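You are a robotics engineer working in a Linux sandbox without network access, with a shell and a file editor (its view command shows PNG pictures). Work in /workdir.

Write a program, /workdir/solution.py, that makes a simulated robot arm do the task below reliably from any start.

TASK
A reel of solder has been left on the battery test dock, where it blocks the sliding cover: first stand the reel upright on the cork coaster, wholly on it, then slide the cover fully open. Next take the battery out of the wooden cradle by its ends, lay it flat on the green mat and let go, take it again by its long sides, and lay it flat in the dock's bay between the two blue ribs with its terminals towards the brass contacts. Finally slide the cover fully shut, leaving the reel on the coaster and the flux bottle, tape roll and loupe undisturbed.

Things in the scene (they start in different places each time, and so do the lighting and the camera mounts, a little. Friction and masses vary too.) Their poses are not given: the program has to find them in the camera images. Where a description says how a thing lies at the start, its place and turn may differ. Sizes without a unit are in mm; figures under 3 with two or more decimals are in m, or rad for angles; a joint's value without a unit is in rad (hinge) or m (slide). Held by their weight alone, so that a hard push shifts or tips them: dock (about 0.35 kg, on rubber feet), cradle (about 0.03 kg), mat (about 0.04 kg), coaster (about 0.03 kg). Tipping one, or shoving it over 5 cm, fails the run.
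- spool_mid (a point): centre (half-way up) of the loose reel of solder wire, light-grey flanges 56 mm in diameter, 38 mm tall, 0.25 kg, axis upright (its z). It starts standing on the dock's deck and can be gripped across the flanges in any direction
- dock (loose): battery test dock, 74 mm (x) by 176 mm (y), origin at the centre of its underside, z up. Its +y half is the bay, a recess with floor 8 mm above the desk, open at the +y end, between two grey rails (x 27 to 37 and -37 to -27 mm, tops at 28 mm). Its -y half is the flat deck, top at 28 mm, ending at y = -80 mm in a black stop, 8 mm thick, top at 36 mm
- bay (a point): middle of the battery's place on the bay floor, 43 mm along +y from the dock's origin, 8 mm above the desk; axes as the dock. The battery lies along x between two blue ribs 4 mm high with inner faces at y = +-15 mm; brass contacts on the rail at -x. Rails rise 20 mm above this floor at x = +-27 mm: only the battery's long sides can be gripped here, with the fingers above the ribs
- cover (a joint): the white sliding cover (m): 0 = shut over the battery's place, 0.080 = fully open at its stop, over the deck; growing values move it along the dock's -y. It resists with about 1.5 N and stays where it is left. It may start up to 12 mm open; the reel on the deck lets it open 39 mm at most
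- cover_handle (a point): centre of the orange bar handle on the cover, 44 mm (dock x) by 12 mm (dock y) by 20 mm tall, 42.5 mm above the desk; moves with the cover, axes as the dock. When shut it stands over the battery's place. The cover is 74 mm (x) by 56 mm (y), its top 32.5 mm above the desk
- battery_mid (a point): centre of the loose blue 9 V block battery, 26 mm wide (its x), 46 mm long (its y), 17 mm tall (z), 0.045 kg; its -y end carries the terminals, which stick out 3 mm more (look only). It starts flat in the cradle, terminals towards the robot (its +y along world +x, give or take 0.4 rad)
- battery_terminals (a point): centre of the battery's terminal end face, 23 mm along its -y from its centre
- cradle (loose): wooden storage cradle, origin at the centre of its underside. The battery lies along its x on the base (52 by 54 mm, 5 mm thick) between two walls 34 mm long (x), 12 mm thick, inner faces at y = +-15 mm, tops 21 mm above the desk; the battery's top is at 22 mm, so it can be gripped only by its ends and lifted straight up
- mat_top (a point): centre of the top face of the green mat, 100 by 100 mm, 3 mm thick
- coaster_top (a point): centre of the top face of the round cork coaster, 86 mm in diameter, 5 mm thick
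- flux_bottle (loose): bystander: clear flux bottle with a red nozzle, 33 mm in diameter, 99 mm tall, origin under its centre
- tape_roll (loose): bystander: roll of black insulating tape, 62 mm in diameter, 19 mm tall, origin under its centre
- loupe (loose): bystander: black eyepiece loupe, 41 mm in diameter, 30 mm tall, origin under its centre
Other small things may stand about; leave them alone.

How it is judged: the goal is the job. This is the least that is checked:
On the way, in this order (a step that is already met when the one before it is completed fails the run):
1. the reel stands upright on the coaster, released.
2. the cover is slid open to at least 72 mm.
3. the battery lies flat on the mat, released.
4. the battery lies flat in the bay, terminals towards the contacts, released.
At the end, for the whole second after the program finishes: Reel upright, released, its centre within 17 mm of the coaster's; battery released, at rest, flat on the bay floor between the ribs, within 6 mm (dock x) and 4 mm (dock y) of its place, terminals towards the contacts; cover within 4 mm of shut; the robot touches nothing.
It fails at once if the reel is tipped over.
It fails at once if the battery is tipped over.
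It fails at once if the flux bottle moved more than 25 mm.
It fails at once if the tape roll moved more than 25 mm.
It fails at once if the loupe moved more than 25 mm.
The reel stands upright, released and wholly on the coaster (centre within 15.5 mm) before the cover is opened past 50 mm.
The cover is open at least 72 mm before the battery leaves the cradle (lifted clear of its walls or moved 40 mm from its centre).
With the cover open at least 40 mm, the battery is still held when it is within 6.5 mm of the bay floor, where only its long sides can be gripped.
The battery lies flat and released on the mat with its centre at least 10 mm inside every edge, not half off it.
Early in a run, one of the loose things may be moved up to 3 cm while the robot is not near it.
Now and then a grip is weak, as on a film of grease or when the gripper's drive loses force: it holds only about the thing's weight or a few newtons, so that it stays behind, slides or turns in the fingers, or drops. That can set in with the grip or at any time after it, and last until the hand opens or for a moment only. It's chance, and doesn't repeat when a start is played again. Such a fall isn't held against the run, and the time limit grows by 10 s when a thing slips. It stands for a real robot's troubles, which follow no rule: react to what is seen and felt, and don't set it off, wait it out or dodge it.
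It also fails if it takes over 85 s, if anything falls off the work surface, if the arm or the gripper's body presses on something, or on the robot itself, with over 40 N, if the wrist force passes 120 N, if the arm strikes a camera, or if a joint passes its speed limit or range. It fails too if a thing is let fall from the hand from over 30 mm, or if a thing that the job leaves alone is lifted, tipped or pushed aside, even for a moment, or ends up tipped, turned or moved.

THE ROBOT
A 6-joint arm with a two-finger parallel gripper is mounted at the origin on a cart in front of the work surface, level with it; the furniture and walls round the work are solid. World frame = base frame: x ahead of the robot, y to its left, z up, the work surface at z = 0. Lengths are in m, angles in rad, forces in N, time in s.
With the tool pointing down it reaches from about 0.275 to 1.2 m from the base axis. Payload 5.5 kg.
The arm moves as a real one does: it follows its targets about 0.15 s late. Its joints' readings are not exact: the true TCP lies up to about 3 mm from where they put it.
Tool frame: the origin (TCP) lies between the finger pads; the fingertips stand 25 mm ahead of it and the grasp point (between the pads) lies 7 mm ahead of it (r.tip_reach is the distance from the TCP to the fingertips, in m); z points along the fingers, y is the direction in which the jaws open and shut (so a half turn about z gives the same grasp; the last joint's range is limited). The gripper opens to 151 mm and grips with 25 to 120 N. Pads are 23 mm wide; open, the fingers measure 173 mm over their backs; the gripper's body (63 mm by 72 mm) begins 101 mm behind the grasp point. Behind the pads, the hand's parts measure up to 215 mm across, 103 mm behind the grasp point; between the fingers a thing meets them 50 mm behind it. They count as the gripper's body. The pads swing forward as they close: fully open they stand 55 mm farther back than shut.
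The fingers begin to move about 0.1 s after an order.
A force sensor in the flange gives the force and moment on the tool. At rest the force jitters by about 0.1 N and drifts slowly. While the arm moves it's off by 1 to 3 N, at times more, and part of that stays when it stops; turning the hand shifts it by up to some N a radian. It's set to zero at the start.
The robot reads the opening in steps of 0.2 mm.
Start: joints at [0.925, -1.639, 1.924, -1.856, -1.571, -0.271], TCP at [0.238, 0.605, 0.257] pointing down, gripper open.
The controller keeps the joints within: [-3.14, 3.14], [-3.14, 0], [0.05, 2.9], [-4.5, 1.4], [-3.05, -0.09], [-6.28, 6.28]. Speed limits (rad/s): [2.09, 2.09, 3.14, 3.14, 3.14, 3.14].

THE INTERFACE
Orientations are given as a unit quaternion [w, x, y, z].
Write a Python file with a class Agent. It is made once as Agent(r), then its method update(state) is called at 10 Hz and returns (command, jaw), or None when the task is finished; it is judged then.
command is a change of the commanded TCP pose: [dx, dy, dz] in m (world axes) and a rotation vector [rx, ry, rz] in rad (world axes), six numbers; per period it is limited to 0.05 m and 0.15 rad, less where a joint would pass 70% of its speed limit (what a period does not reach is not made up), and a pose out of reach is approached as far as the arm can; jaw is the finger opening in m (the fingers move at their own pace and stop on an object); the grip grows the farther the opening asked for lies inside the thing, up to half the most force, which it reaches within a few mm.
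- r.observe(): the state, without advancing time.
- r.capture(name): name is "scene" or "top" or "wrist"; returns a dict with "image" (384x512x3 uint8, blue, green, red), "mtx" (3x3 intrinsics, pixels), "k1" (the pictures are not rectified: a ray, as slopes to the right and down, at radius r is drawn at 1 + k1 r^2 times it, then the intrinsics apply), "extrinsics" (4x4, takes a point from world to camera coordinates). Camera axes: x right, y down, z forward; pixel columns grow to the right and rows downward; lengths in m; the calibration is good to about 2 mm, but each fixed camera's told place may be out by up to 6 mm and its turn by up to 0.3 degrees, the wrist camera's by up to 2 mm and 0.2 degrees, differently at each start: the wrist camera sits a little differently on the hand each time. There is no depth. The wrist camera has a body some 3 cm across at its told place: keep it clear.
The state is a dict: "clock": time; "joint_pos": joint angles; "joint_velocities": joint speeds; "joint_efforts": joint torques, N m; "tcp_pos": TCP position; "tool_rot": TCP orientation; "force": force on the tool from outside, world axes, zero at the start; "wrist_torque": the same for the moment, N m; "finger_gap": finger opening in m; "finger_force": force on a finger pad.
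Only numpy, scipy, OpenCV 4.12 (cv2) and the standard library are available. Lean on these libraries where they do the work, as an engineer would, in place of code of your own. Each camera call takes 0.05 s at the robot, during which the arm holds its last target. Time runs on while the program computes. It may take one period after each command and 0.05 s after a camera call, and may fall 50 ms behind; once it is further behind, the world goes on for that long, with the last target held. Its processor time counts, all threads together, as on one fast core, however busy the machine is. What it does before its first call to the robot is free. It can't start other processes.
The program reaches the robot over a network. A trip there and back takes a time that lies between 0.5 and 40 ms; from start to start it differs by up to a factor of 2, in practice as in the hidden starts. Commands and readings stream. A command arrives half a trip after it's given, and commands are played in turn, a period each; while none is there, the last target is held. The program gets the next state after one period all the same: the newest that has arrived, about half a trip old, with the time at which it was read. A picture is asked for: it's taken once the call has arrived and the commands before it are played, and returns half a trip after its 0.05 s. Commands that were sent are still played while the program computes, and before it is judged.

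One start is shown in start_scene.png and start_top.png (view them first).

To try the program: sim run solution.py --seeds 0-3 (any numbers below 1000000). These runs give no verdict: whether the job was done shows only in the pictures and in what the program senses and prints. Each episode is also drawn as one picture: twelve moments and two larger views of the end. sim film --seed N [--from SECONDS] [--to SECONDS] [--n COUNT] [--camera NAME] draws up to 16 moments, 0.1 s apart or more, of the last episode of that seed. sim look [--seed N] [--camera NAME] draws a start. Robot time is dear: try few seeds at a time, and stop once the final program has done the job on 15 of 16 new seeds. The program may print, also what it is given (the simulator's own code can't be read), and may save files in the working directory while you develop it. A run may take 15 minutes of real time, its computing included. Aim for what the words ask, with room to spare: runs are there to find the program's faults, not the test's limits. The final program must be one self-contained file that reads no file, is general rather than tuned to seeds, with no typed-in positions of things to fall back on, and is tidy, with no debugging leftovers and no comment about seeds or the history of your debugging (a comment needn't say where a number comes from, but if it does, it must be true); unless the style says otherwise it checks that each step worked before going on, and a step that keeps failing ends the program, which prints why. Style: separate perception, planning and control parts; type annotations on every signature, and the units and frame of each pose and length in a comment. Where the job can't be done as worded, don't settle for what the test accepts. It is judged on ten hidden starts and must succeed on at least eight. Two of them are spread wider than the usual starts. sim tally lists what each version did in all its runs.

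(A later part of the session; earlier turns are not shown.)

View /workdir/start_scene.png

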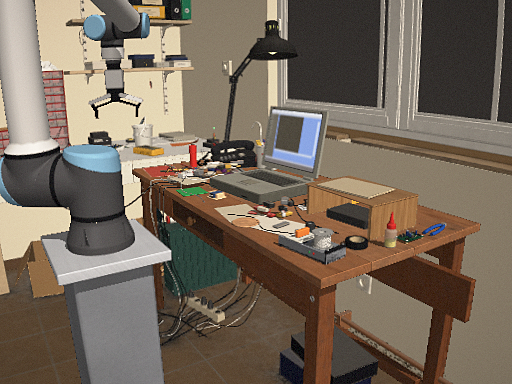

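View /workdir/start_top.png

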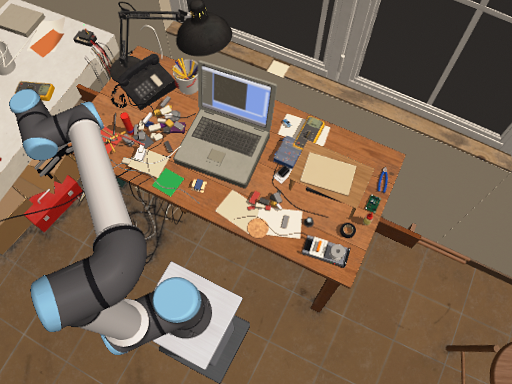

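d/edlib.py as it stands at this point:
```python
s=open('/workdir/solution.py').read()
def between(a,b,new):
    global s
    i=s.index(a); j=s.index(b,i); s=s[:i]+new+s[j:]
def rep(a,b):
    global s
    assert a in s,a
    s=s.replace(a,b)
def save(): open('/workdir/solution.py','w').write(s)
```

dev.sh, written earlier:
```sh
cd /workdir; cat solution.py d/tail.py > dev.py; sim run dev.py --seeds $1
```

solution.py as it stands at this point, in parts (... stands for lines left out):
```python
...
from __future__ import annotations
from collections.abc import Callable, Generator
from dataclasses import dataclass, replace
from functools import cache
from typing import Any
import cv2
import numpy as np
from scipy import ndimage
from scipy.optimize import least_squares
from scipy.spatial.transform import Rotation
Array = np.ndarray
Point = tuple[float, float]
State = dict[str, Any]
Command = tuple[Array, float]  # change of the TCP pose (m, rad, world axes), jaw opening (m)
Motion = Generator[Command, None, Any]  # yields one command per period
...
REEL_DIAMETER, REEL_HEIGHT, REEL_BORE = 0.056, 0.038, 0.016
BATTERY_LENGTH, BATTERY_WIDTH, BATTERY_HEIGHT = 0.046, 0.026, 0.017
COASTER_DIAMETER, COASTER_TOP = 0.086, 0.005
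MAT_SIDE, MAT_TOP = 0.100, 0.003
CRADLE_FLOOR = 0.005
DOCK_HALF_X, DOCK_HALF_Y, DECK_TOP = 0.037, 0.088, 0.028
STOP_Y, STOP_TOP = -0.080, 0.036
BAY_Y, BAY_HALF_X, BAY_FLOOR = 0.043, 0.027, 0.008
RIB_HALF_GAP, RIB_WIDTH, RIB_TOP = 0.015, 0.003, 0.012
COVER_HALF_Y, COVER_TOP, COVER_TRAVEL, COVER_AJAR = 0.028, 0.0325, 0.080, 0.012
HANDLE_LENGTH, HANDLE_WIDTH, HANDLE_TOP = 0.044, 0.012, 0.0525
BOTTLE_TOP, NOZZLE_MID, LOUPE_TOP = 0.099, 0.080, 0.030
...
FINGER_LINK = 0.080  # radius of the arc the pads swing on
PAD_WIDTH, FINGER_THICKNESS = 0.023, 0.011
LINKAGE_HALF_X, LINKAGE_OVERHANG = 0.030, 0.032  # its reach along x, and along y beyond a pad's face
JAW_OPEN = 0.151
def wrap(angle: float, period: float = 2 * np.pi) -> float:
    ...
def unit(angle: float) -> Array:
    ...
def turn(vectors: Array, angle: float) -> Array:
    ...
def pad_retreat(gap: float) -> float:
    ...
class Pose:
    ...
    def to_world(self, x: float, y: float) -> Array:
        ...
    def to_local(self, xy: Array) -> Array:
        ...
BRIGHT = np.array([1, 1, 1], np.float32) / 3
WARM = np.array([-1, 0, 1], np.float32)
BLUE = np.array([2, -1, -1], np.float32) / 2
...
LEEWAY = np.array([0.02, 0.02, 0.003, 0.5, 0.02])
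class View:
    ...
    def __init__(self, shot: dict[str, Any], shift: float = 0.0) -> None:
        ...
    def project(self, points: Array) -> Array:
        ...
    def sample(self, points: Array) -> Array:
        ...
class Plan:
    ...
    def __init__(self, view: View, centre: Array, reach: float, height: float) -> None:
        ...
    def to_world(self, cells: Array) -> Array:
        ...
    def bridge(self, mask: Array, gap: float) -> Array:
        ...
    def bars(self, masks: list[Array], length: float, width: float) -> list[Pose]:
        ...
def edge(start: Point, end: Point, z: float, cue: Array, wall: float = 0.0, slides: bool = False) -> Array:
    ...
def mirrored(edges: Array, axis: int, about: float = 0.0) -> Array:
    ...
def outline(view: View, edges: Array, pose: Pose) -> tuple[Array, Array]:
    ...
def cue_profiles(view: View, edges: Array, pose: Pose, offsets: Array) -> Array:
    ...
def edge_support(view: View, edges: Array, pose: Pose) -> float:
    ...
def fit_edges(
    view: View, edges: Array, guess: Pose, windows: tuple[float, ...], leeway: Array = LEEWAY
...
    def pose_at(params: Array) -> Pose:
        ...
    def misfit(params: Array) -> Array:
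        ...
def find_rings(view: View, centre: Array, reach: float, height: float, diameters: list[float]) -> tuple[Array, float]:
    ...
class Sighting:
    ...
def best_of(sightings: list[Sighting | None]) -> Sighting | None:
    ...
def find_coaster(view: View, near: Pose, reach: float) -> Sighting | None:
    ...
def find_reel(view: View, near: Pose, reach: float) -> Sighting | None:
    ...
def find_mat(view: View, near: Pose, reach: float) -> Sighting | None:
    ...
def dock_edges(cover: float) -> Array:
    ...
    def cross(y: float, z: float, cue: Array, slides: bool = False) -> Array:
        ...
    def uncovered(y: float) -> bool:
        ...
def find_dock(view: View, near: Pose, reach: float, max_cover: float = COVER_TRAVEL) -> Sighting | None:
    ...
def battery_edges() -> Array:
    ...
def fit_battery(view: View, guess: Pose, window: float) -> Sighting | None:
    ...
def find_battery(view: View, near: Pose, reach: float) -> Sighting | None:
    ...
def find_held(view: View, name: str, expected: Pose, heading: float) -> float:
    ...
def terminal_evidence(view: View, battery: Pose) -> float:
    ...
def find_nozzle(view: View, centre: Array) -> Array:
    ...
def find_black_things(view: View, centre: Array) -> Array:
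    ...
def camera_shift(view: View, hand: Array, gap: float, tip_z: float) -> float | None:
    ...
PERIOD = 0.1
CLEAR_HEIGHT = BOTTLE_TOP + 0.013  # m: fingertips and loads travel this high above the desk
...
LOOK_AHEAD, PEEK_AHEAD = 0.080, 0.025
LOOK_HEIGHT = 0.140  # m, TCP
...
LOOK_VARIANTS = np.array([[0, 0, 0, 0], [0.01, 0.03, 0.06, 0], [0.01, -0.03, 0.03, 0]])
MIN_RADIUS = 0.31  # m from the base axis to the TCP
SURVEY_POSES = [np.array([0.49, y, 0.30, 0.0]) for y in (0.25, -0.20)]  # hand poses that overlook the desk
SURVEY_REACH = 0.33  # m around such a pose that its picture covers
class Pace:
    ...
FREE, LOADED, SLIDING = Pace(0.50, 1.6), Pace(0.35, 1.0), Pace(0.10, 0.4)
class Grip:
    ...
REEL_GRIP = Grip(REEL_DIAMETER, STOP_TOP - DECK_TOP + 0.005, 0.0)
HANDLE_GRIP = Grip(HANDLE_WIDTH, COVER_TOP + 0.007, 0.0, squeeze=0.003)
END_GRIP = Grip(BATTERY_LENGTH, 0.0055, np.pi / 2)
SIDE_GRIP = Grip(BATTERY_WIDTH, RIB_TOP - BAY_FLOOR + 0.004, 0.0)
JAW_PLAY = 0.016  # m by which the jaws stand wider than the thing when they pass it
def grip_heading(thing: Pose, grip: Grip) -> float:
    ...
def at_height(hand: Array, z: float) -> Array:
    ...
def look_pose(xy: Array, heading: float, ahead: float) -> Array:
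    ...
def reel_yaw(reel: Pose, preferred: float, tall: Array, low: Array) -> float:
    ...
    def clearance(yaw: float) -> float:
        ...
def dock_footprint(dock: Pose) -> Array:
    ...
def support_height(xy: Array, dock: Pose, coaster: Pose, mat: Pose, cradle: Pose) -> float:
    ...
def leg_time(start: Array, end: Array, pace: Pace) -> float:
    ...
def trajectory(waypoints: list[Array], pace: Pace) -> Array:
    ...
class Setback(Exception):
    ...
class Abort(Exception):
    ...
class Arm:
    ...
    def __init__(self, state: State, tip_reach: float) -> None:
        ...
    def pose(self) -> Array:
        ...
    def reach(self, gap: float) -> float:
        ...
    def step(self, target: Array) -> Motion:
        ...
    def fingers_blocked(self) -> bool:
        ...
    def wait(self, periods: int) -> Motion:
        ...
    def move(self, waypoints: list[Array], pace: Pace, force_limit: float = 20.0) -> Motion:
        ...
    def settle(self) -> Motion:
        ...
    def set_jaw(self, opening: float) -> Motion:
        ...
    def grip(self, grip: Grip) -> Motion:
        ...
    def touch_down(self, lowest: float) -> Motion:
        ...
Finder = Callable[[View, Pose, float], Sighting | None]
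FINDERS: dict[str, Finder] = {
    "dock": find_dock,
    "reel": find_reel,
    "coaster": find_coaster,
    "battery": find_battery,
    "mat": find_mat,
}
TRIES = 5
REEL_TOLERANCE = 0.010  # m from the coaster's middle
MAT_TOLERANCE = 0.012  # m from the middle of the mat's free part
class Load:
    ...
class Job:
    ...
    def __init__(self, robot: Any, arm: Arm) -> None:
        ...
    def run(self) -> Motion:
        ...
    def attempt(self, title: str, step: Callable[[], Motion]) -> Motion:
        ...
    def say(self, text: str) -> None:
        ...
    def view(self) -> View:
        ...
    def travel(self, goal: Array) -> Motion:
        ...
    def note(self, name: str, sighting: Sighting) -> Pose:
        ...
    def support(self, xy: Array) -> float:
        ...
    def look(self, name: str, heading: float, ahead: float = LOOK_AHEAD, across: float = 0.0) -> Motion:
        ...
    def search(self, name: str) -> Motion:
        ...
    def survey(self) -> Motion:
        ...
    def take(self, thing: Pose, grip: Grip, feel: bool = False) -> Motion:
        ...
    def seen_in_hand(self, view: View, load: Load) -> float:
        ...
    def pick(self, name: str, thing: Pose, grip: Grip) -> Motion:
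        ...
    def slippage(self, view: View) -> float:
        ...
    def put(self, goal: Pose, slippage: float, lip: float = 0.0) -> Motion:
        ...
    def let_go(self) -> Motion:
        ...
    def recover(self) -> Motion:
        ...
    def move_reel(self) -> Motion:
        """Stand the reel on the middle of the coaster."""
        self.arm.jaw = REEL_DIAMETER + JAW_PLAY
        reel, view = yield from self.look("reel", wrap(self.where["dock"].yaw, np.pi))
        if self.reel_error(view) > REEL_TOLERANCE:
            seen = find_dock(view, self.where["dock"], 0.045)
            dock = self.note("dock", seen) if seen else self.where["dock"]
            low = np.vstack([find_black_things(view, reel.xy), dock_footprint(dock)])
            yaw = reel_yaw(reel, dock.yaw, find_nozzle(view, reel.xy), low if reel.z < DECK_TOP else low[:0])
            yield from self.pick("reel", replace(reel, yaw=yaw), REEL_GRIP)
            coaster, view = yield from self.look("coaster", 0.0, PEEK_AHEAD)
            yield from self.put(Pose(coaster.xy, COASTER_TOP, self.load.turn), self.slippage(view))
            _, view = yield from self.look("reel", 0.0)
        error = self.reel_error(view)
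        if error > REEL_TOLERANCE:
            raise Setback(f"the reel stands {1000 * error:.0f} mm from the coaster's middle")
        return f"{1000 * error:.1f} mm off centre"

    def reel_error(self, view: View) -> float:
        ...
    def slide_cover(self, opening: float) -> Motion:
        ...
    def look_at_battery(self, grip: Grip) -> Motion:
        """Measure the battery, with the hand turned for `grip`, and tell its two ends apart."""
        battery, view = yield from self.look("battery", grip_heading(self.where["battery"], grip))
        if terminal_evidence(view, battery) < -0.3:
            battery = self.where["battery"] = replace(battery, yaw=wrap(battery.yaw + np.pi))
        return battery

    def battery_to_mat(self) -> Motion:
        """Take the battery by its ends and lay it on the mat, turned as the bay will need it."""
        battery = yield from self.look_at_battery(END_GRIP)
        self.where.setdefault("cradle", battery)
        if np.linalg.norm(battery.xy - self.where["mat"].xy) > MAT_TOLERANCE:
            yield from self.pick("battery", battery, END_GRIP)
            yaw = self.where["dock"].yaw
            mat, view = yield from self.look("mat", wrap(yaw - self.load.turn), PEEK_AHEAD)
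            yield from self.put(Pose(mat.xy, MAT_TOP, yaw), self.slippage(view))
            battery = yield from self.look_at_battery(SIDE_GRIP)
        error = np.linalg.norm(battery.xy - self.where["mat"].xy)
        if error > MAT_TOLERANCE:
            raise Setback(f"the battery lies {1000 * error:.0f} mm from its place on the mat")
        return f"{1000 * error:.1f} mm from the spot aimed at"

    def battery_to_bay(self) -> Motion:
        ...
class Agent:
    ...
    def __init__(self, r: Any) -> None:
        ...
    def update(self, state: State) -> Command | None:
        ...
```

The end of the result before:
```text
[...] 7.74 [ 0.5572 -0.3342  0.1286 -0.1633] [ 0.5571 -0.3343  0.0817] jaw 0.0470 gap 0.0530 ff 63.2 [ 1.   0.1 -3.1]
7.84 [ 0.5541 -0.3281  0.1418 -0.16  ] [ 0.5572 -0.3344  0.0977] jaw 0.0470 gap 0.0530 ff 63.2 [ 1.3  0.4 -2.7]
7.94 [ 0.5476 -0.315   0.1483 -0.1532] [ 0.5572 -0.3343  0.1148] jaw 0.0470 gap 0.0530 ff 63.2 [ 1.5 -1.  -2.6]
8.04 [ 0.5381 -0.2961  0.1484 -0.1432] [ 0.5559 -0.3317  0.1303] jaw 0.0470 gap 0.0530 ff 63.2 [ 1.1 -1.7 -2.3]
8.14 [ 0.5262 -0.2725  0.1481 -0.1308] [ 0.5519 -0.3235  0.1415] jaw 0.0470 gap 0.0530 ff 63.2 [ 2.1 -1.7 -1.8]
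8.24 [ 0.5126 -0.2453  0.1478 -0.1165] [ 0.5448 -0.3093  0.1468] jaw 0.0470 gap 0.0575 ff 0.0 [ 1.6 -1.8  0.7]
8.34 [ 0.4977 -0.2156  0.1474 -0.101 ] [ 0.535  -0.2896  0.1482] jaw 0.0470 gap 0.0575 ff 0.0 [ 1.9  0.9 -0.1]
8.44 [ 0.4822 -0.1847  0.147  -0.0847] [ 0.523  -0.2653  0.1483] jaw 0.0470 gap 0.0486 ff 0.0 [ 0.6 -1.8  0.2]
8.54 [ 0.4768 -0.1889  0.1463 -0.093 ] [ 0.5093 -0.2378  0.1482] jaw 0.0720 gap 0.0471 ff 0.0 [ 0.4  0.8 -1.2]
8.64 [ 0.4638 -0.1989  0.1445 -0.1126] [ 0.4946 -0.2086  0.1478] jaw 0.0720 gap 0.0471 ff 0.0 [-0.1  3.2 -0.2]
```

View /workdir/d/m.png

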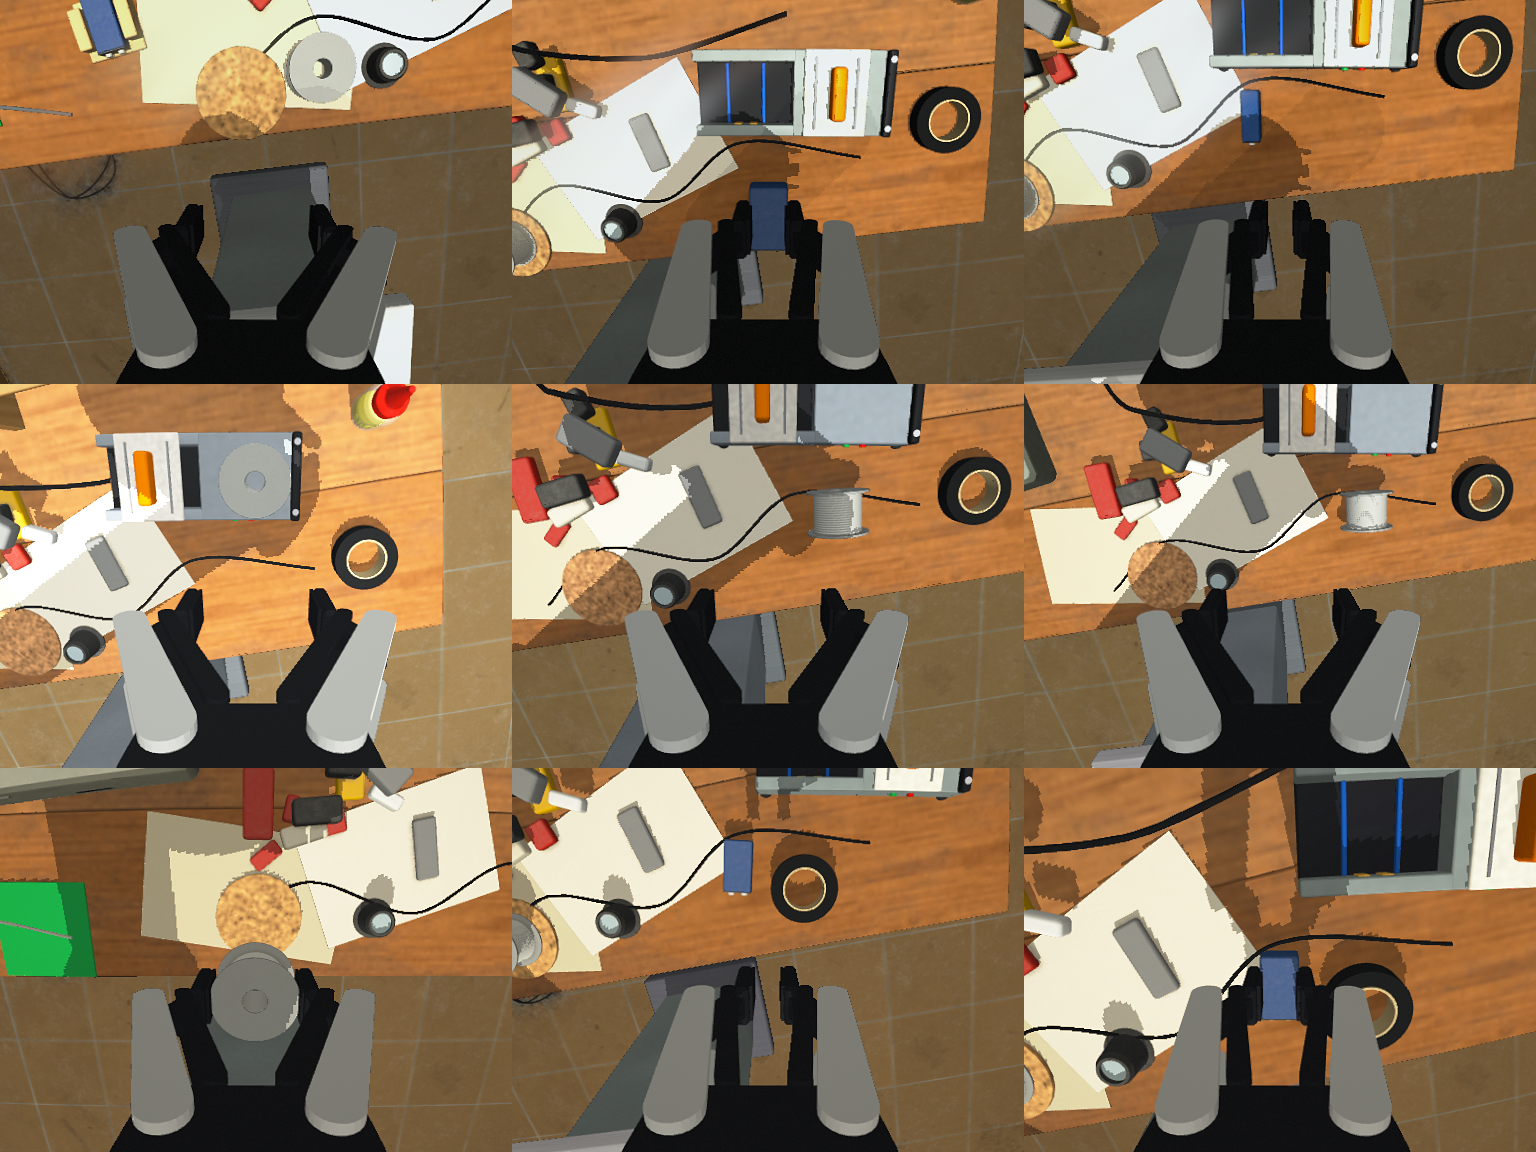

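```bash
cd /workdir/d; cat > ed7.py <<'E'
from edlib import *
rep('''self.load.turn)
        dock, view = yield from self.look("dock", heading, across=BAY_Y / 2)''','''self.load.turn)
        dock, view = yield from self.look("dock", heading, ahead=0.0, across=BAY_Y)''')
rep("if terminal_evidence(view, battery) < -0.3:","if self.fallen_from is not None and terminal_evidence(view, battery) < -0.1:")
rep("and tell its two ends apart.","and tell its ends apart after a fall.")
save()
E
python3 ed7.py; cd ..; (sh dev.sh 301,302,303 > d/o.txt &) ; cat solution.py; sleep 200; cat d/o.txt
```

```text
"""Clear the battery test dock, open its cover, load the battery by way of the mat, shut the cover.

Lengths are in m, angles in rad, forces in N and times in s. Poses are in the world (robot base)
frame unless their comment names another one. The tool always points straight down, so a hand
pose is [x, y, z, heading]: the TCP's position and the direction of the tool's x axis, the side
the wrist camera is on. The jaws move at right angles to the heading.

Parts: perception (pictures to poses), planning (poses to hand poses and paths), control (paths
to commands) and the job, which runs the steps and checks each of them.
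"""
from __future__ import annotations

from collections.abc import Callable, Generator
from dataclasses import dataclass, replace
from functools import cache
from typing import Any

import cv2
import numpy as np
from scipy import ndimage
from scipy.optimize import least_squares
from scipy.spatial.transform import Rotation

Array = np.ndarray
Point = tuple[float, float]
State = dict[str, Any]
Command = tuple[Array, float]  # change of the TCP pose (m, rad, world axes), jaw opening (m)
Motion = Generator[Command, None, Any]  # yields one command per period

# Sizes of the things, m, each in its own frame.
REEL_DIAMETER, REEL_HEIGHT, REEL_BORE = 0.056, 0.038, 0.016
BATTERY_LENGTH, BATTERY_WIDTH, BATTERY_HEIGHT = 0.046, 0.026, 0.017
COASTER_DIAMETER, COASTER_TOP = 0.086, 0.005
MAT_SIDE, MAT_TOP = 0.100, 0.003
CRADLE_FLOOR = 0.005
DOCK_HALF_X, DOCK_HALF_Y, DECK_TOP = 0.037, 0.088, 0.028
STOP_Y, STOP_TOP = -0.080, 0.036
BAY_Y, BAY_HALF_X, BAY_FLOOR = 0.043, 0.027, 0.008
RIB_HALF_GAP, RIB_WIDTH, RIB_TOP = 0.015, 0.003, 0.012
COVER_HALF_Y, COVER_TOP, COVER_TRAVEL, COVER_AJAR = 0.028, 0.0325, 0.080, 0.012
HANDLE_LENGTH, HANDLE_WIDTH, HANDLE_TOP = 0.044, 0.012, 0.0525
BOTTLE_TOP, NOZZLE_MID, LOUPE_TOP = 0.099, 0.080, 0.030

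# Sizes of the hand, m, tool frame.
FINGER_LINK = 0.080  # radius of the arc the pads swing on
PAD_WIDTH, FINGER_THICKNESS = 0.023, 0.011
LINKAGE_HALF_X, LINKAGE_OVERHANG = 0.030, 0.032  # its reach along x, and along y beyond a pad's face
JAW_OPEN = 0.151


def wrap(angle: float, period: float = 2 * np.pi) -> float:
    """The angle (rad) nearest to zero that equals `angle` modulo `period`."""
    return float((angle + period / 2) % period - period / 2)


def unit(angle: float) -> Array:
    """Horizontal unit vector at `angle` (rad) from the x axis."""
    return np.array([np.cos(angle), np.sin(angle)])


def turn(vectors: Array, angle: float) -> Array:
    """Vectors (..., 2) turned by `angle` (rad) about z."""
    cos, sin = unit(angle)
    return np.asarray(vectors) @ np.array([[cos, sin], [-sin, cos]])


def pad_retreat(gap: float) -> float:
    """How far (m) the fingertips stand behind their shut position at an opening of `gap` (m)."""
    return float(FINGER_LINK - np.sqrt(FINGER_LINK**2 - (gap / 2) ** 2))


@dataclass(frozen=True)
class Pose:
    """Where a thing stands, in the world frame."""

    xy: Array  # centre, m
    z: float = 0.0  # height of its underside, m
    yaw: float = 0.0  # rad: the dock's +x, or the battery's +y (away from its terminals)
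    cover: float = 0.0  # how far the dock's cover is open, m

    def to_world(self, x: float, y: float) -> Array:
        """World xy (m) of the point x along and y across the yaw direction (m)."""
        return self.xy + turn(np.array([x, y]), self.yaw)

    def to_local(self, xy: Array) -> Array:
        """Offset (m) of the world point `xy` along and across the yaw direction."""
        return turn(xy - self.xy, -self.yaw)


# ======================================================================================
# Perception
# ======================================================================================

# A cue weighs a pixel's (log blue, log green, log red); colour cues hardly change in shadow.
BRIGHT = np.array([1, 1, 1], np.float32) / 3
WARM = np.array([-1, 0, 1], np.float32)
BLUE = np.array([2, -1, -1], np.float32) / 2
# A fit's departure from its guess that weighs as one pixel: x, y, z (m), yaw (rad), cover (m).
LEEWAY = np.array([0.02, 0.02, 0.003, 0.5, 0.02])


class View:
    """One picture with its camera model."""

    def __init__(self, shot: dict[str, Any], shift: float = 0.0) -> None:
        """`shift` (m) moves the camera's told place along its own x axis."""
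        self.colour = np.log(shot["image"].astype(np.float32) + 10.0)
        self.intrinsics, self.k1 = np.asarray(shot["mtx"]), float(shot["k1"])
        self.extrinsics = np.array(shot["extrinsics"], float)  # world to camera, m
        self.extrinsics[0, 3] -= shift
        self.rectified = cv2.undistort(self.colour, self.intrinsics, np.array([self.k1, 0.0, 0.0, 0.0]))
        self.position = np.linalg.inv(self.extrinsics)[:3, 3]  # world, m

    def project(self, points: Array) -> Array:
        """Pixels (..., 2) of world points (..., 3; m)."""
        local = points @ self.extrinsics[:3, :3].T + self.extrinsics[:3, 3]
        slopes = local[..., :2] / local[..., 2:]
        radius2 = (slopes**2).sum(-1, keepdims=True)
        return slopes * (1 + self.k1 * radius2) * self.intrinsics.diagonal()[:2] + self.intrinsics[:2, 2]

    def sample(self, points: Array) -> Array:
        """Log colours at a grid of world points (rows, columns, 3; m); NaN outside the picture."""
        pixels = self.project(points).astype(np.float32)
        return cv2.remap(self.colour, pixels, None, cv2.INTER_LINEAR, borderValue=(np.nan,) * 3)


class Plan:
    """A square of a picture, redrawn as seen from above; rows run along world x, columns along y."""

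    def __init__(self, view: View, centre: Array, reach: float, height: float) -> None:
        """`centre` (world xy), `reach` (half the side) and the plane's `height` are in m."""
        self.cell = float(view.position[2] - height) / 360  # m, about one pixel
        self.origin = centre - reach  # world xy of cell (0, 0), m
        to_world = [[0, self.cell, self.origin[0]], [self.cell, 0, self.origin[1]], [0, 0, height], [0, 0, 1]]
        self.colour = cv2.warpPerspective(
            view.rectified,
            view.intrinsics @ view.extrinsics[:3] @ to_world,
            (int(2 * reach / self.cell),) * 2,
            flags=cv2.INTER_LINEAR | cv2.WARP_INVERSE_MAP,
            borderValue=(np.nan,) * 3,
        )
        self.blue, self.green, self.red = cv2.split(self.colour)

    def to_world(self, cells: Array) -> Array:
        """World xy (m) of (row, column) cells."""
        return self.origin + self.cell * np.asarray(cells)

    def bridge(self, mask: Array, gap: float) -> Array:
        """The mask with breaks up to `gap` (m) wide, as left by a wire, filled in."""
        side = int(gap / self.cell) | 1
        return cv2.morphologyEx(mask.astype(np.uint8), cv2.MORPH_CLOSE, np.ones((side, side), np.uint8))

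    def bars(self, masks: list[Array], length: float, width: float) -> list[Pose]:
        """The few distinct blobs of the masks that are nearest to `length` by `width` (m), best first.

        A pose's yaw is along the blob's length.
        """
        found = []
        for mask in masks:
            for contour in cv2.findContours(mask.astype(np.uint8), cv2.RETR_LIST, cv2.CHAIN_APPROX_SIMPLE)[0]:
                area = -cv2.contourArea(contour, oriented=True) * self.cell**2  # negative for a hole
                if area < 0.35 * length * width:
                    continue
                corners = self.to_world(cv2.boxPoints(cv2.minAreaRect(contour))[:, ::-1])
                short, long = sorted(np.diff(corners[:3], axis=0), key=np.linalg.norm)
                excess = np.abs([np.linalg.norm(long) - length, np.linalg.norm(short) - width])
                if excess.max() < 0.016:
                    yaw = wrap(np.arctan2(long[1], long[0]), np.pi)
                    found.append((excess.sum(), Pose(corners.mean(0), yaw=yaw)))
        distinct: list[Pose] = []
        for _, pose in sorted(found, key=lambda item: item[0]):
            if all(np.linalg.norm(pose.xy - other.xy) > 0.002 for other in distinct):
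                distinct.append(pose)
        return distinct[:5]


def edge(start: Point, end: Point, z: float, cue: Array, wall: float = 0.0, slides: bool = False) -> Array:
    """Samples of a straight edge (m, in the thing's frame) that has more of `cue` on its left.

    `wall` (m) is the height of a like-coloured side below it; `slides` marks parts of the cover.
    Each row is: point (3), normal to the right (2), cue (3), wall, slides.
    """
    along = np.subtract(end, start)
    length = np.linalg.norm(along)
    points = np.linspace(start, end, max(3, int(length / 0.002)))
    rest = [z, along[1] / length, -along[0] / length, *cue, wall, slides]
    return np.hstack([points, np.tile(rest, (len(points), 1))])


def mirrored(edges: Array, axis: int, about: float = 0.0) -> Array:
    """The edge samples and their mirror image across x (axis 0) or y (axis 1) = `about` (m)."""
    image = edges.copy()
    image[:, axis] = 2 * about - image[:, axis]
    image[:, 3 + axis] *= -1
    return np.vstack([edges, image])


def outline(view: View, edges: Array, pose: Pose) -> tuple[Array, Array]:
    """World points (m) and normals of a thing's edges; a wall that faces the camera ends at its foot."""
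    xy = pose.xy + turn(edges[:, :2] - np.outer(edges[:, 9], [0, pose.cover]), pose.yaw)
    normals = turn(edges[:, 3:5], pose.yaw)
    facing = ((view.position[:2] - xy) * normals).sum(1) > 0
    z = pose.z + edges[:, 2] - facing * edges[:, 8]
    return np.column_stack([xy, z]), np.column_stack([normals, np.zeros(len(edges))])


def cue_profiles(view: View, edges: Array, pose: Pose, offsets: Array) -> Array:
    """Each edge sample's cue at `offsets` (m) along its normal."""
    points, normals = outline(view, edges, pose)
    colours = view.sample(points[:, None] + offsets[:, None] * normals[:, None])
    return np.einsum("nsc,nc->ns", colours, edges[:, 5:8])


def edge_support(view: View, edges: Array, pose: Pose) -> float:
    """A quick measure (up to 1) of how well the picture shows the edges near `pose`."""
    inside, outside = cue_profiles(view, edges, pose, np.array([-0.002, 0.002])).T
    return float(np.tanh(np.nan_to_num(inside - outside) / 0.4).mean())


def fit_edges(
    view: View, edges: Array, guess: Pose, windows: tuple[float, ...], leeway: Array = LEEWAY
) -> tuple[Pose, float]:
    """Fit a thing's edges to the picture; returns its pose and the share of edges that match.

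    Each round seeks the edges within one of `windows` (m) of where the last round put them.
    """
    step, span = 0.00025, 6  # profile spacing (m), and samples across which contrast is taken

    def pose_at(params: Array) -> Pose:
        x, y, z, yaw, cover = params * leeway
        return Pose(guess.xy + turn([x, y], guess.yaw), guess.z + z, guess.yaw + yaw, guess.cover + cover)

    def misfit(params: Array) -> Array:
        pixels = view.project(outline(view, edges, pose_at(params))[0])
        return np.concatenate([((pixels - targets) * across).sum(1)[seen], params])

    params = np.zeros(5)
    for window in windows:
        half = round(window / step)
        level = cue_profiles(view, edges, pose_at(params), np.arange(-half - span // 2, half + span // 2 + 1) * step)
        contrast = ndimage.gaussian_filter1d(np.nan_to_num(level[:, :-span] - level[:, span:]), 1.2, axis=1)
        best = contrast.argmax(1)
        seen = (contrast.max(1) > 0.10) & (best > 0) & (best < 2 * half)
        if seen.sum() < 10:
            return guess, 0.0
        points, normals = outline(view, edges, pose_at(params))
        targets = view.project(points + ((best - half) * step)[:, None] * normals)
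        tangents = view.project(points + step * np.cross(normals, [0, 0, 1])) - view.project(points)
        across = turn(tangents, np.pi / 2) / np.linalg.norm(tangents, axis=1, keepdims=True)
        loss = "cauchy" if window == windows[-1] else "soft_l1"
        params = least_squares(misfit, params, loss=loss, f_scale=0.7, ftol=1e-3, max_nfev=20).x
    matches = np.sum(np.abs(misfit(params)[: seen.sum()]) < 1.0)
    return pose_at(params), float(matches / len(edges))


def find_rings(view: View, centre: Array, reach: float, height: float, diameters: list[float]) -> tuple[Array, float]:
    """Centre (world xy) and score (up to 1) of concentric circles within `reach` of `centre`; m."""
    plan = Plan(view, centre, reach + max(diameters) / 2 + 0.004, height)
    cues = cv2.GaussianBlur(cv2.transform(plan.colour, np.array([BRIGHT, WARM])), (5, 5), 0.7)
    dx, dy = (cv2.patchNaNs(cv2.Sobel(cues, -1, *order, ksize=1, scale=0.5), 0) for order in ((0, 1), (1, 0)))
    xx, yy, xy = (cv2.add(*cv2.split(a * b)) for a, b in ((dx, dx), (dy, dy), (dx, dy)))
    energy = xx + yy + 0.012**2  # faint edges count nearly as much as strong ones
    fields = (xx - yy) / energy, 2 * xy / energy
    half = int(max(diameters) / 2 / plan.cell) + 3
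    x, y = np.mgrid[-half : half + 1, -half : half + 1]
    rings = sum(np.exp(-0.5 * ((np.hypot(x, y) - d / 2 / plan.cell) / 0.9) ** 2) for d in diameters)
    angle = 2 * np.arctan2(y, x)
    score = sum(
        cv2.matchTemplate(field, (rings * wave / rings.sum()).astype(np.float32), cv2.TM_CCORR)
        for field, wave in zip(fields, (np.cos(angle), np.sin(angle)))
    )
    peak = score.max()
    labels = ndimage.label(score >= 0.75 * peak)[0]
    summit = labels == labels.flat[score.argmax()]
    cell = ndimage.center_of_mass(np.where(summit, score - 0.75 * peak + 1e-6, 0))
    return plan.to_world(np.add(cell, half)), float(peak)


@dataclass(frozen=True)
class Sighting:
    """A pose read from a picture, and how well the picture supports it (0 to 1)."""

    pose: Pose
    score: float


def best_of(sightings: list[Sighting | None]) -> Sighting | None:
    """The best supported sighting, if there is any."""
    return max(filter(None, sightings), key=lambda sighting: sighting.score, default=None)


def find_coaster(view: View, near: Pose, reach: float) -> Sighting | None:
    """The coaster, within `reach` (m) of `near`."""
    xy, score = find_rings(view, near.xy, reach, COASTER_TOP, [COASTER_DIAMETER])
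    return Sighting(Pose(xy), score) if score > 0.45 else None


def find_reel(view: View, near: Pose, reach: float) -> Sighting | None:
    """The upright reel, within `reach` (m) of `near` and standing at its height."""
    xy, score = find_rings(view, near.xy, reach, near.z + REEL_HEIGHT, [REEL_DIAMETER, REEL_BORE])
    flange = Plan(view, xy, REEL_DIAMETER / 3, near.z + REEL_HEIGHT).colour
    light_grey = (flange @ BRIGHT > np.log(40)) & (np.abs(flange @ WARM) < 0.45)
    return Sighting(replace(near, xy=xy), score) if score > 0.4 and light_grey.mean() > 0.6 else None


def find_mat(view: View, near: Pose, reach: float) -> Sighting | None:
    """The middle of the uncovered part of the mat, within `reach` (m) of `near`."""
    plan = Plan(view, near.xy, reach + 0.75 * MAT_SIDE, MAT_TOP)
< truncated lines 309-760 >
...r))], LOADED if self.load else FREE)
        yield from arm.settle()

    def note(self, name: str, sighting: Sighting) -> Pose:
        """Remember a thing's pose; its height changes only if it fell."""
        fell = self.fallen_from is not None and name in ("reel", "battery")
        self.where[name] = replace(sighting.pose, z=self.support(sighting.pose.xy) if fell else self.where[name].z)
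        return self.where[name]

    def support(self, xy: Array) -> float:
        """Height (m) of the surface at world `xy` (m)."""
        where = self.where
        return support_height(xy, where["dock"], where["coaster"], where["mat"], where.get("cradle", where["battery"]))

    def look(self, name: str, heading: float, ahead: float = LOOK_AHEAD, across: float = 0.0) -> Motion:
        """Measure a thing from above; returns its pose and the picture.

        The point `across` (m) its yaw direction from its centre is kept `ahead` (m) of the TCP.
        """
        misses = 0
        for _ in range(5):
            expected = self.where[name]
            yield from self.travel(look_pose(expected.to_world(0, across), heading, ahead) + LOOK_VARIANTS[misses])
            view = self.view()
            sighting = FINDERS[name](view, expected, 0.045) or FINDERS[name](view, expected, 0.15)
            if sighting:
                pose = self.note(name, sighting)
                if np.linalg.norm(pose.xy - expected.xy) < 0.02:
                    return pose, view
                continue
            misses += 1
            if misses == len(LOOK_VARIANTS):
                break
            if misses == 2:
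                yield from self.search(name)
        raise Setback(f"the {name} cannot be made out")

    def search(self, name: str) -> Motion:
        """Look over the whole desk for a thing that is not where it was expected."""
        for hand in sorted(SURVEY_POSES, key=lambda hand: np.linalg.norm(hand[:2] - self.where[name].xy)):
            yield from self.travel(hand)
            sighting = FINDERS[name](self.view(), replace(self.where[name], xy=hand[:2]), SURVEY_REACH)
            if sighting:
                self.note(name, sighting)
                return
        raise Abort(f"the {name} is nowhere to be seen in a pose it can be taken from")

    def survey(self) -> Motion:
        """Find the things roughly, and the wrist camera's place on the hand."""
        arm, shifts = self.arm, []
        sightings: dict[str, list[Sighting]] = {name: [] for name in ("dock", "coaster", "mat", "battery")}
        for hand in SURVEY_POSES:
            yield from self.travel(hand)
            view, gap = View(self.robot.capture("wrist")), arm.state["finger_gap"]
            shifts.append(camera_shift(view, arm.target, gap, arm.target[2] - arm.reach(gap)))
            middle = Pose(hand[:2], CRADLE_FLOOR)
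            for yaw in (0.0, np.pi):
                sightings["dock"].append(find_dock(view, Pose(hand[:2], yaw=yaw), SURVEY_REACH, COVER_AJAR))
            for name in ("coaster", "mat", "battery"):
                sightings[name].append(FINDERS[name](view, middle, SURVEY_REACH))
        shifts = [shift for shift in shifts if shift is not None]
        if not shifts:
            raise Setback("the fingertips cannot be made out")
        self.shift = float(np.mean(shifts))
        for name, found in sightings.items():
            if not any(found):
                raise Setback(f"the {name} cannot be seen")
            self.where[name] = replace(best_of(found).pose, z=0.0)
        self.where["battery"] = replace(self.where["battery"], z=CRADLE_FLOOR)
        self.where["reel"] = Pose(self.where["dock"].to_world(0, STOP_Y + REEL_DIAMETER / 2), DECK_TOP)
        return f"camera offset {1000 * self.shift:+.1f} mm"

    # ---- handling ----

    def take(self, thing: Pose, grip: Grip, feel: bool = False) -> Motion:
        """Come down over a thing and close the fingers on it; `feel` the way if it may lie anywhere."""
        arm = self.arm
        hand = np.array([*thing.xy, thing.z + grip.tip_height + arm.reach(grip.width), grip_heading(thing, grip)])
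        arm.jaw = grip.width + JAW_PLAY
        yield from arm.move([at_height(hand, arm.target[2]), hand + [0, 0, 0.025, 0]], FREE)
        if feel:
            yield from arm.settle()
            if (yield from arm.touch_down(hand[2])):
                yield from arm.move([arm.target + [0, 0, 0.004, 0]], SLIDING, force_limit=np.inf)
        else:
            yield from arm.move([hand], SLIDING, force_limit=10.0)
        yield from arm.grip(grip)

    def seen_in_hand(self, view: View, load: Load) -> float:
        """How far ahead of the TCP (m, along the heading) the load shows; NaN if it does not."""
        hand = self.arm.target
        return find_held(view, load.name, Pose(hand[:2], hand[2] - load.hang, hand[3] + load.turn), hand[3])

    def pick(self, name: str, thing: Pose, grip: Grip) -> Motion:
        """Take a loose thing and note how it sits in the hand."""
        strayed = self.fallen_from is not None and np.linalg.norm(thing.xy - self.fallen_from.xy) > 0.008
        yield from self.take(thing, grip, feel=strayed)
        self.fallen_from = None
        load = Load(name, thing, self.arm.target[2] - thing.z, wrap(thing.yaw - self.arm.target[3]))
        self.load = replace(load, seen=self.seen_in_hand(self.view(), load))

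    def slippage(self, view: View) -> float:
        """How far (m) the load seems to have moved in the fingers since it was gripped."""
        moved = abs(self.seen_in_hand(view, self.load) - np.nan_to_num(self.load.seen))
        return float(np.nan_to_num(moved, nan=0.008))

    def put(self, goal: Pose, slippage: float, lip: float = 0.0) -> Motion:
        """Set the load down at `goal` and let go.

        `slippage` (m) is its seen shift in the fingers, `lip` (m) the height of what it might catch on.
        """
        arm, load = self.arm, self.load
        hand = np.array([*goal.xy, goal.z + load.hang, arm.target[3] + wrap(goal.yaw - load.turn - arm.target[3])])
        margin = max(0.003, lip + 0.002) + 2.5 * slippage  # the slanting view shows 40% of a slide
        yield from arm.move([at_height(hand, arm.target[2]), hand + [0, 0, 0.03 + margin, 0]], LOADED)
        yield from arm.move([hand + [0, 0, margin, 0]], SLIDING, force_limit=10.0)
        yield from arm.wait(1)
        yield from arm.touch_down(hand[2] - 0.008)
        yield from self.let_go()
        self.where[load.name] = goal

    def let_go(self) -> Motion:
        """Open the fingers clear of what they hold."""
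        self.load = None
        yield from self.arm.set_jaw(self.arm.state["finger_gap"] + 0.014)

    def recover(self) -> Motion:
        """Empty the hand after a setback, and note where a dropped load should be looked for."""
        arm, load = self.arm, self.load
        if load and arm.gripping:
            place, top = ("coaster", COASTER_TOP) if load.name == "reel" else ("mat", MAT_TOP)
            goal, view = yield from self.look(place, arm.target[3], PEEK_AHEAD)
            yield from self.put(Pose(goal.xy, top, arm.target[3] + load.turn), self.slippage(view))
        elif load:
            xy = arm.pose()[:2]
            self.where[load.name] = Pose(xy, self.support(xy), arm.target[3] + load.turn)
            self.load, self.fallen_from = None, load.origin
        elif arm.target[2] < CLEAR_HEIGHT:
            yield from self.let_go()

    # ---- steps ----

    def move_reel(self) -> Motion:
        """Stand the reel on the middle of the coaster."""
        self.arm.jaw = REEL_DIAMETER + JAW_PLAY
        reel, view = yield from self.look("reel", wrap(self.where["dock"].yaw, np.pi))
        if self.reel_error(view) > REEL_TOLERANCE:
            seen = find_dock(view, self.where["dock"], 0.045)
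            dock = self.note("dock", seen) if seen else self.where["dock"]
            low = np.vstack([find_black_things(view, reel.xy), dock_footprint(dock)])
            yaw = reel_yaw(reel, dock.yaw, find_nozzle(view, reel.xy), low if reel.z < DECK_TOP else low[:0])
            yield from self.pick("reel", replace(reel, yaw=yaw), REEL_GRIP)
            coaster, view = yield from self.look("coaster", 0.0, PEEK_AHEAD)
            yield from self.put(Pose(coaster.xy, COASTER_TOP, self.load.turn), self.slippage(view))
            _, view = yield from self.look("reel", 0.0)
        error = self.reel_error(view)
        if error > REEL_TOLERANCE:
            raise Setback(f"the reel stands {1000 * error:.0f} mm from the coaster's middle")
        return f"{1000 * error:.1f} mm off centre"

    def reel_error(self, view: View) -> float:
        """Distance (m) from the reel to the coaster's middle, which is measured afresh if it shows."""
        reel, coaster = self.where["reel"], self.where["coaster"]
        if np.linalg.norm(reel.xy - coaster.xy) < 2 * REEL_TOLERANCE and (seen := find_coaster(view, coaster, 0.02)):
            coaster = self.note("coaster", seen)
        return float(np.linalg.norm(reel.xy - coaster.xy))

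    def slide_cover(self, opening: float) -> Motion:
        """Slide the cover to `opening` (m), which is one of its two ends."""
        arm, heading = self.arm, grip_heading(self.where["dock"], HANDLE_GRIP)
        dock, _ = yield from self.look("dock", heading)
        yield from self.take(replace(dock, xy=dock.to_world(0, BAY_Y - dock.cover)), HANDLE_GRIP)
        end = dock.to_world(0, BAY_Y - opening - np.copysign(0.0005, opening - dock.cover))  # snug at the stop
        yield from arm.move([np.array([*end, *arm.target[2:]])], SLIDING, force_limit=25.0)
        yield from arm.wait(1)
        yield from self.let_go()
        self.where["dock"] = replace(dock, cover=opening)
        dock, _ = yield from self.look("dock", heading)
        if abs(dock.cover - opening) > 0.003:
            raise Setback(f"the cover stands {1000 * dock.cover:.1f} mm open")
        return f"{1000 * dock.cover:.1f} mm open"

    def look_at_battery(self, grip: Grip) -> Motion:
        """Measure the battery, with the hand turned for `grip`, and tell its ends apart after a fall."""
        battery, view = yield from self.look("battery", grip_heading(self.where["battery"], grip))
        if self.fallen_from is not None and terminal_evidence(view, battery) < -0.1:
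            battery = self.where["battery"] = replace(battery, yaw=wrap(battery.yaw + np.pi))
        return battery

    def battery_to_mat(self) -> Motion:
        """Take the battery by its ends and lay it on the mat, turned as the bay will need it."""
        battery = yield from self.look_at_battery(END_GRIP)
        self.where.setdefault("cradle", battery)
        if np.linalg.norm(battery.xy - self.where["mat"].xy) > MAT_TOLERANCE:
            yield from self.pick("battery", battery, END_GRIP)
            yaw = self.where["dock"].yaw
            mat, view = yield from self.look("mat", wrap(yaw - self.load.turn), PEEK_AHEAD)
            yield from self.put(Pose(mat.xy, MAT_TOP, yaw), self.slippage(view))
            battery = yield from self.look_at_battery(SIDE_GRIP)
        error = np.linalg.norm(battery.xy - self.where["mat"].xy)
        if error > MAT_TOLERANCE:
            raise Setback(f"the battery lies {1000 * error:.0f} mm from its place on the mat")
        return f"{1000 * error:.1f} mm from the spot aimed at"

    def battery_to_bay(self) -> Motion:
        """Take the battery by its long sides and lay it between the ribs."""
        battery = yield from self.look_at_battery(SIDE_GRIP)
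        yield from self.pick("battery", battery, SIDE_GRIP)
        heading = wrap(self.where["dock"].yaw - self.load.turn)
        dock, view = yield from self.look("dock", heading, ahead=0.0, across=BAY_Y)
        bay = Pose(dock.to_world(0, BAY_Y), BAY_FLOOR, dock.yaw)
        slippage = self.slippage(view)
        if slippage > 0.002:
            raise Setback("the battery has shifted in the fingers")
        yield from self.put(bay, slippage, RIB_TOP - BAY_FLOOR)
        dock, view = yield from self.look("dock", heading, across=BAY_Y / 2)
        bay = Pose(dock.to_world(0, BAY_Y), BAY_FLOOR + dock.z, dock.yaw)
        sighting = fit_battery(view, bay, 0.003)
        if sighting is None:
            raise Setback("the battery does not show in the bay")
        along, across = bay.to_local(sighting.pose.xy)
        if abs(along) > 0.0045 or abs(across) > 0.0025:
            raise Setback(f"the battery lies {1000 * along:+.1f}, {1000 * across:+.1f} mm from its place")
        return f"{1000 * along:+.1f} mm along, {1000 * across:+.1f} mm across"


class Agent:
    """Runs the job, one command per period."""

    def __init__(self, r: Any) -> None:
        cv2.setNumThreads(1)
        self.arm = Arm(r.observe(), r.tip_reach)
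        self.commands = Job(r, self.arm).run()

    def update(self, state: State) -> Command | None:
        """The next command, or None once the job is over."""
        self.arm.state = state
        return next(self.commands, None)
seed 301: ran (50.53 s, 0.72 s of it while the program computed)
  peaks (forces smoothed over 0.04 s; joint_speed as a share of its limit): {'wrist_N': 22.98, 'joint_speed': 0.48}
  printed:
      3.6 s  done: find the things (camera offset +1.6 mm)
     14.7 s  done: stand the reel on the coaster (0.4 mm off centre)
     21.1 s  done: open the cover (80.1 mm open)
     32.7 s  done: lay the battery on the mat (1.5 mm from the spot aimed at)
     43.2 s  done: lay the battery in the bay (+0.0 mm along, +0.1 mm across)
     49.1 s  done: shut the cover (0.1 mm open)
    d/run_219385.pkl
seed 302: ran (51.92 s, 0.52 s of it while the program computed)
  peaks (forces smoothed over 0.04 s; joint_speed as a share of its limit): {'wrist_N': 17.8, 'joint_speed': 0.48}
  printed:
      3.7 s  done: find the things (camera offset +0.9 mm)
     13.9 s  done: stand the reel on the coaster (0.9 mm off centre)
     20.5 s  done: open the cover (79.6 mm open)
     33.7 s  done: lay the battery on the mat (2.5 mm from the spot aimed at)
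     44.8 s  done: lay the battery in the bay (-0.0 mm along, -0.1 mm across)
     50.5 s  done: shut the cover (0.4 mm open)
    d/run_219396.pkl
seed 303: ran (52.83 s, 0.57 s of it while the program computed)
  peaks (forces smoothed over 0.04 s; joint_speed as a share of its limit): {'wrist_N': 23.68, 'joint_speed': 0.55}
  printed:
      3.7 s  done: find the things (camera offset +0.1 mm)
     14.8 s  done: stand the reel on the coaster (0.6 mm off centre)
     21.6 s  done: open the cover (79.9 mm open)
     35.0 s  done: lay the battery on the mat (1.6 mm from the spot aimed at)
     45.5 s  done: lay the battery in the bay (-0.1 mm along, -0.2 mm across)
     51.4 s  done: shut the cover (0.5 mm open)
    d/run_219385.pkl
seed 301 drawn, picture: /workdir/pics/film_24_301.png
seed 302 drawn, picture: /workdir/pics/film_24_302.png
seed 303 drawn, picture: /workdir/pics/film_24_303.png
3 run
```

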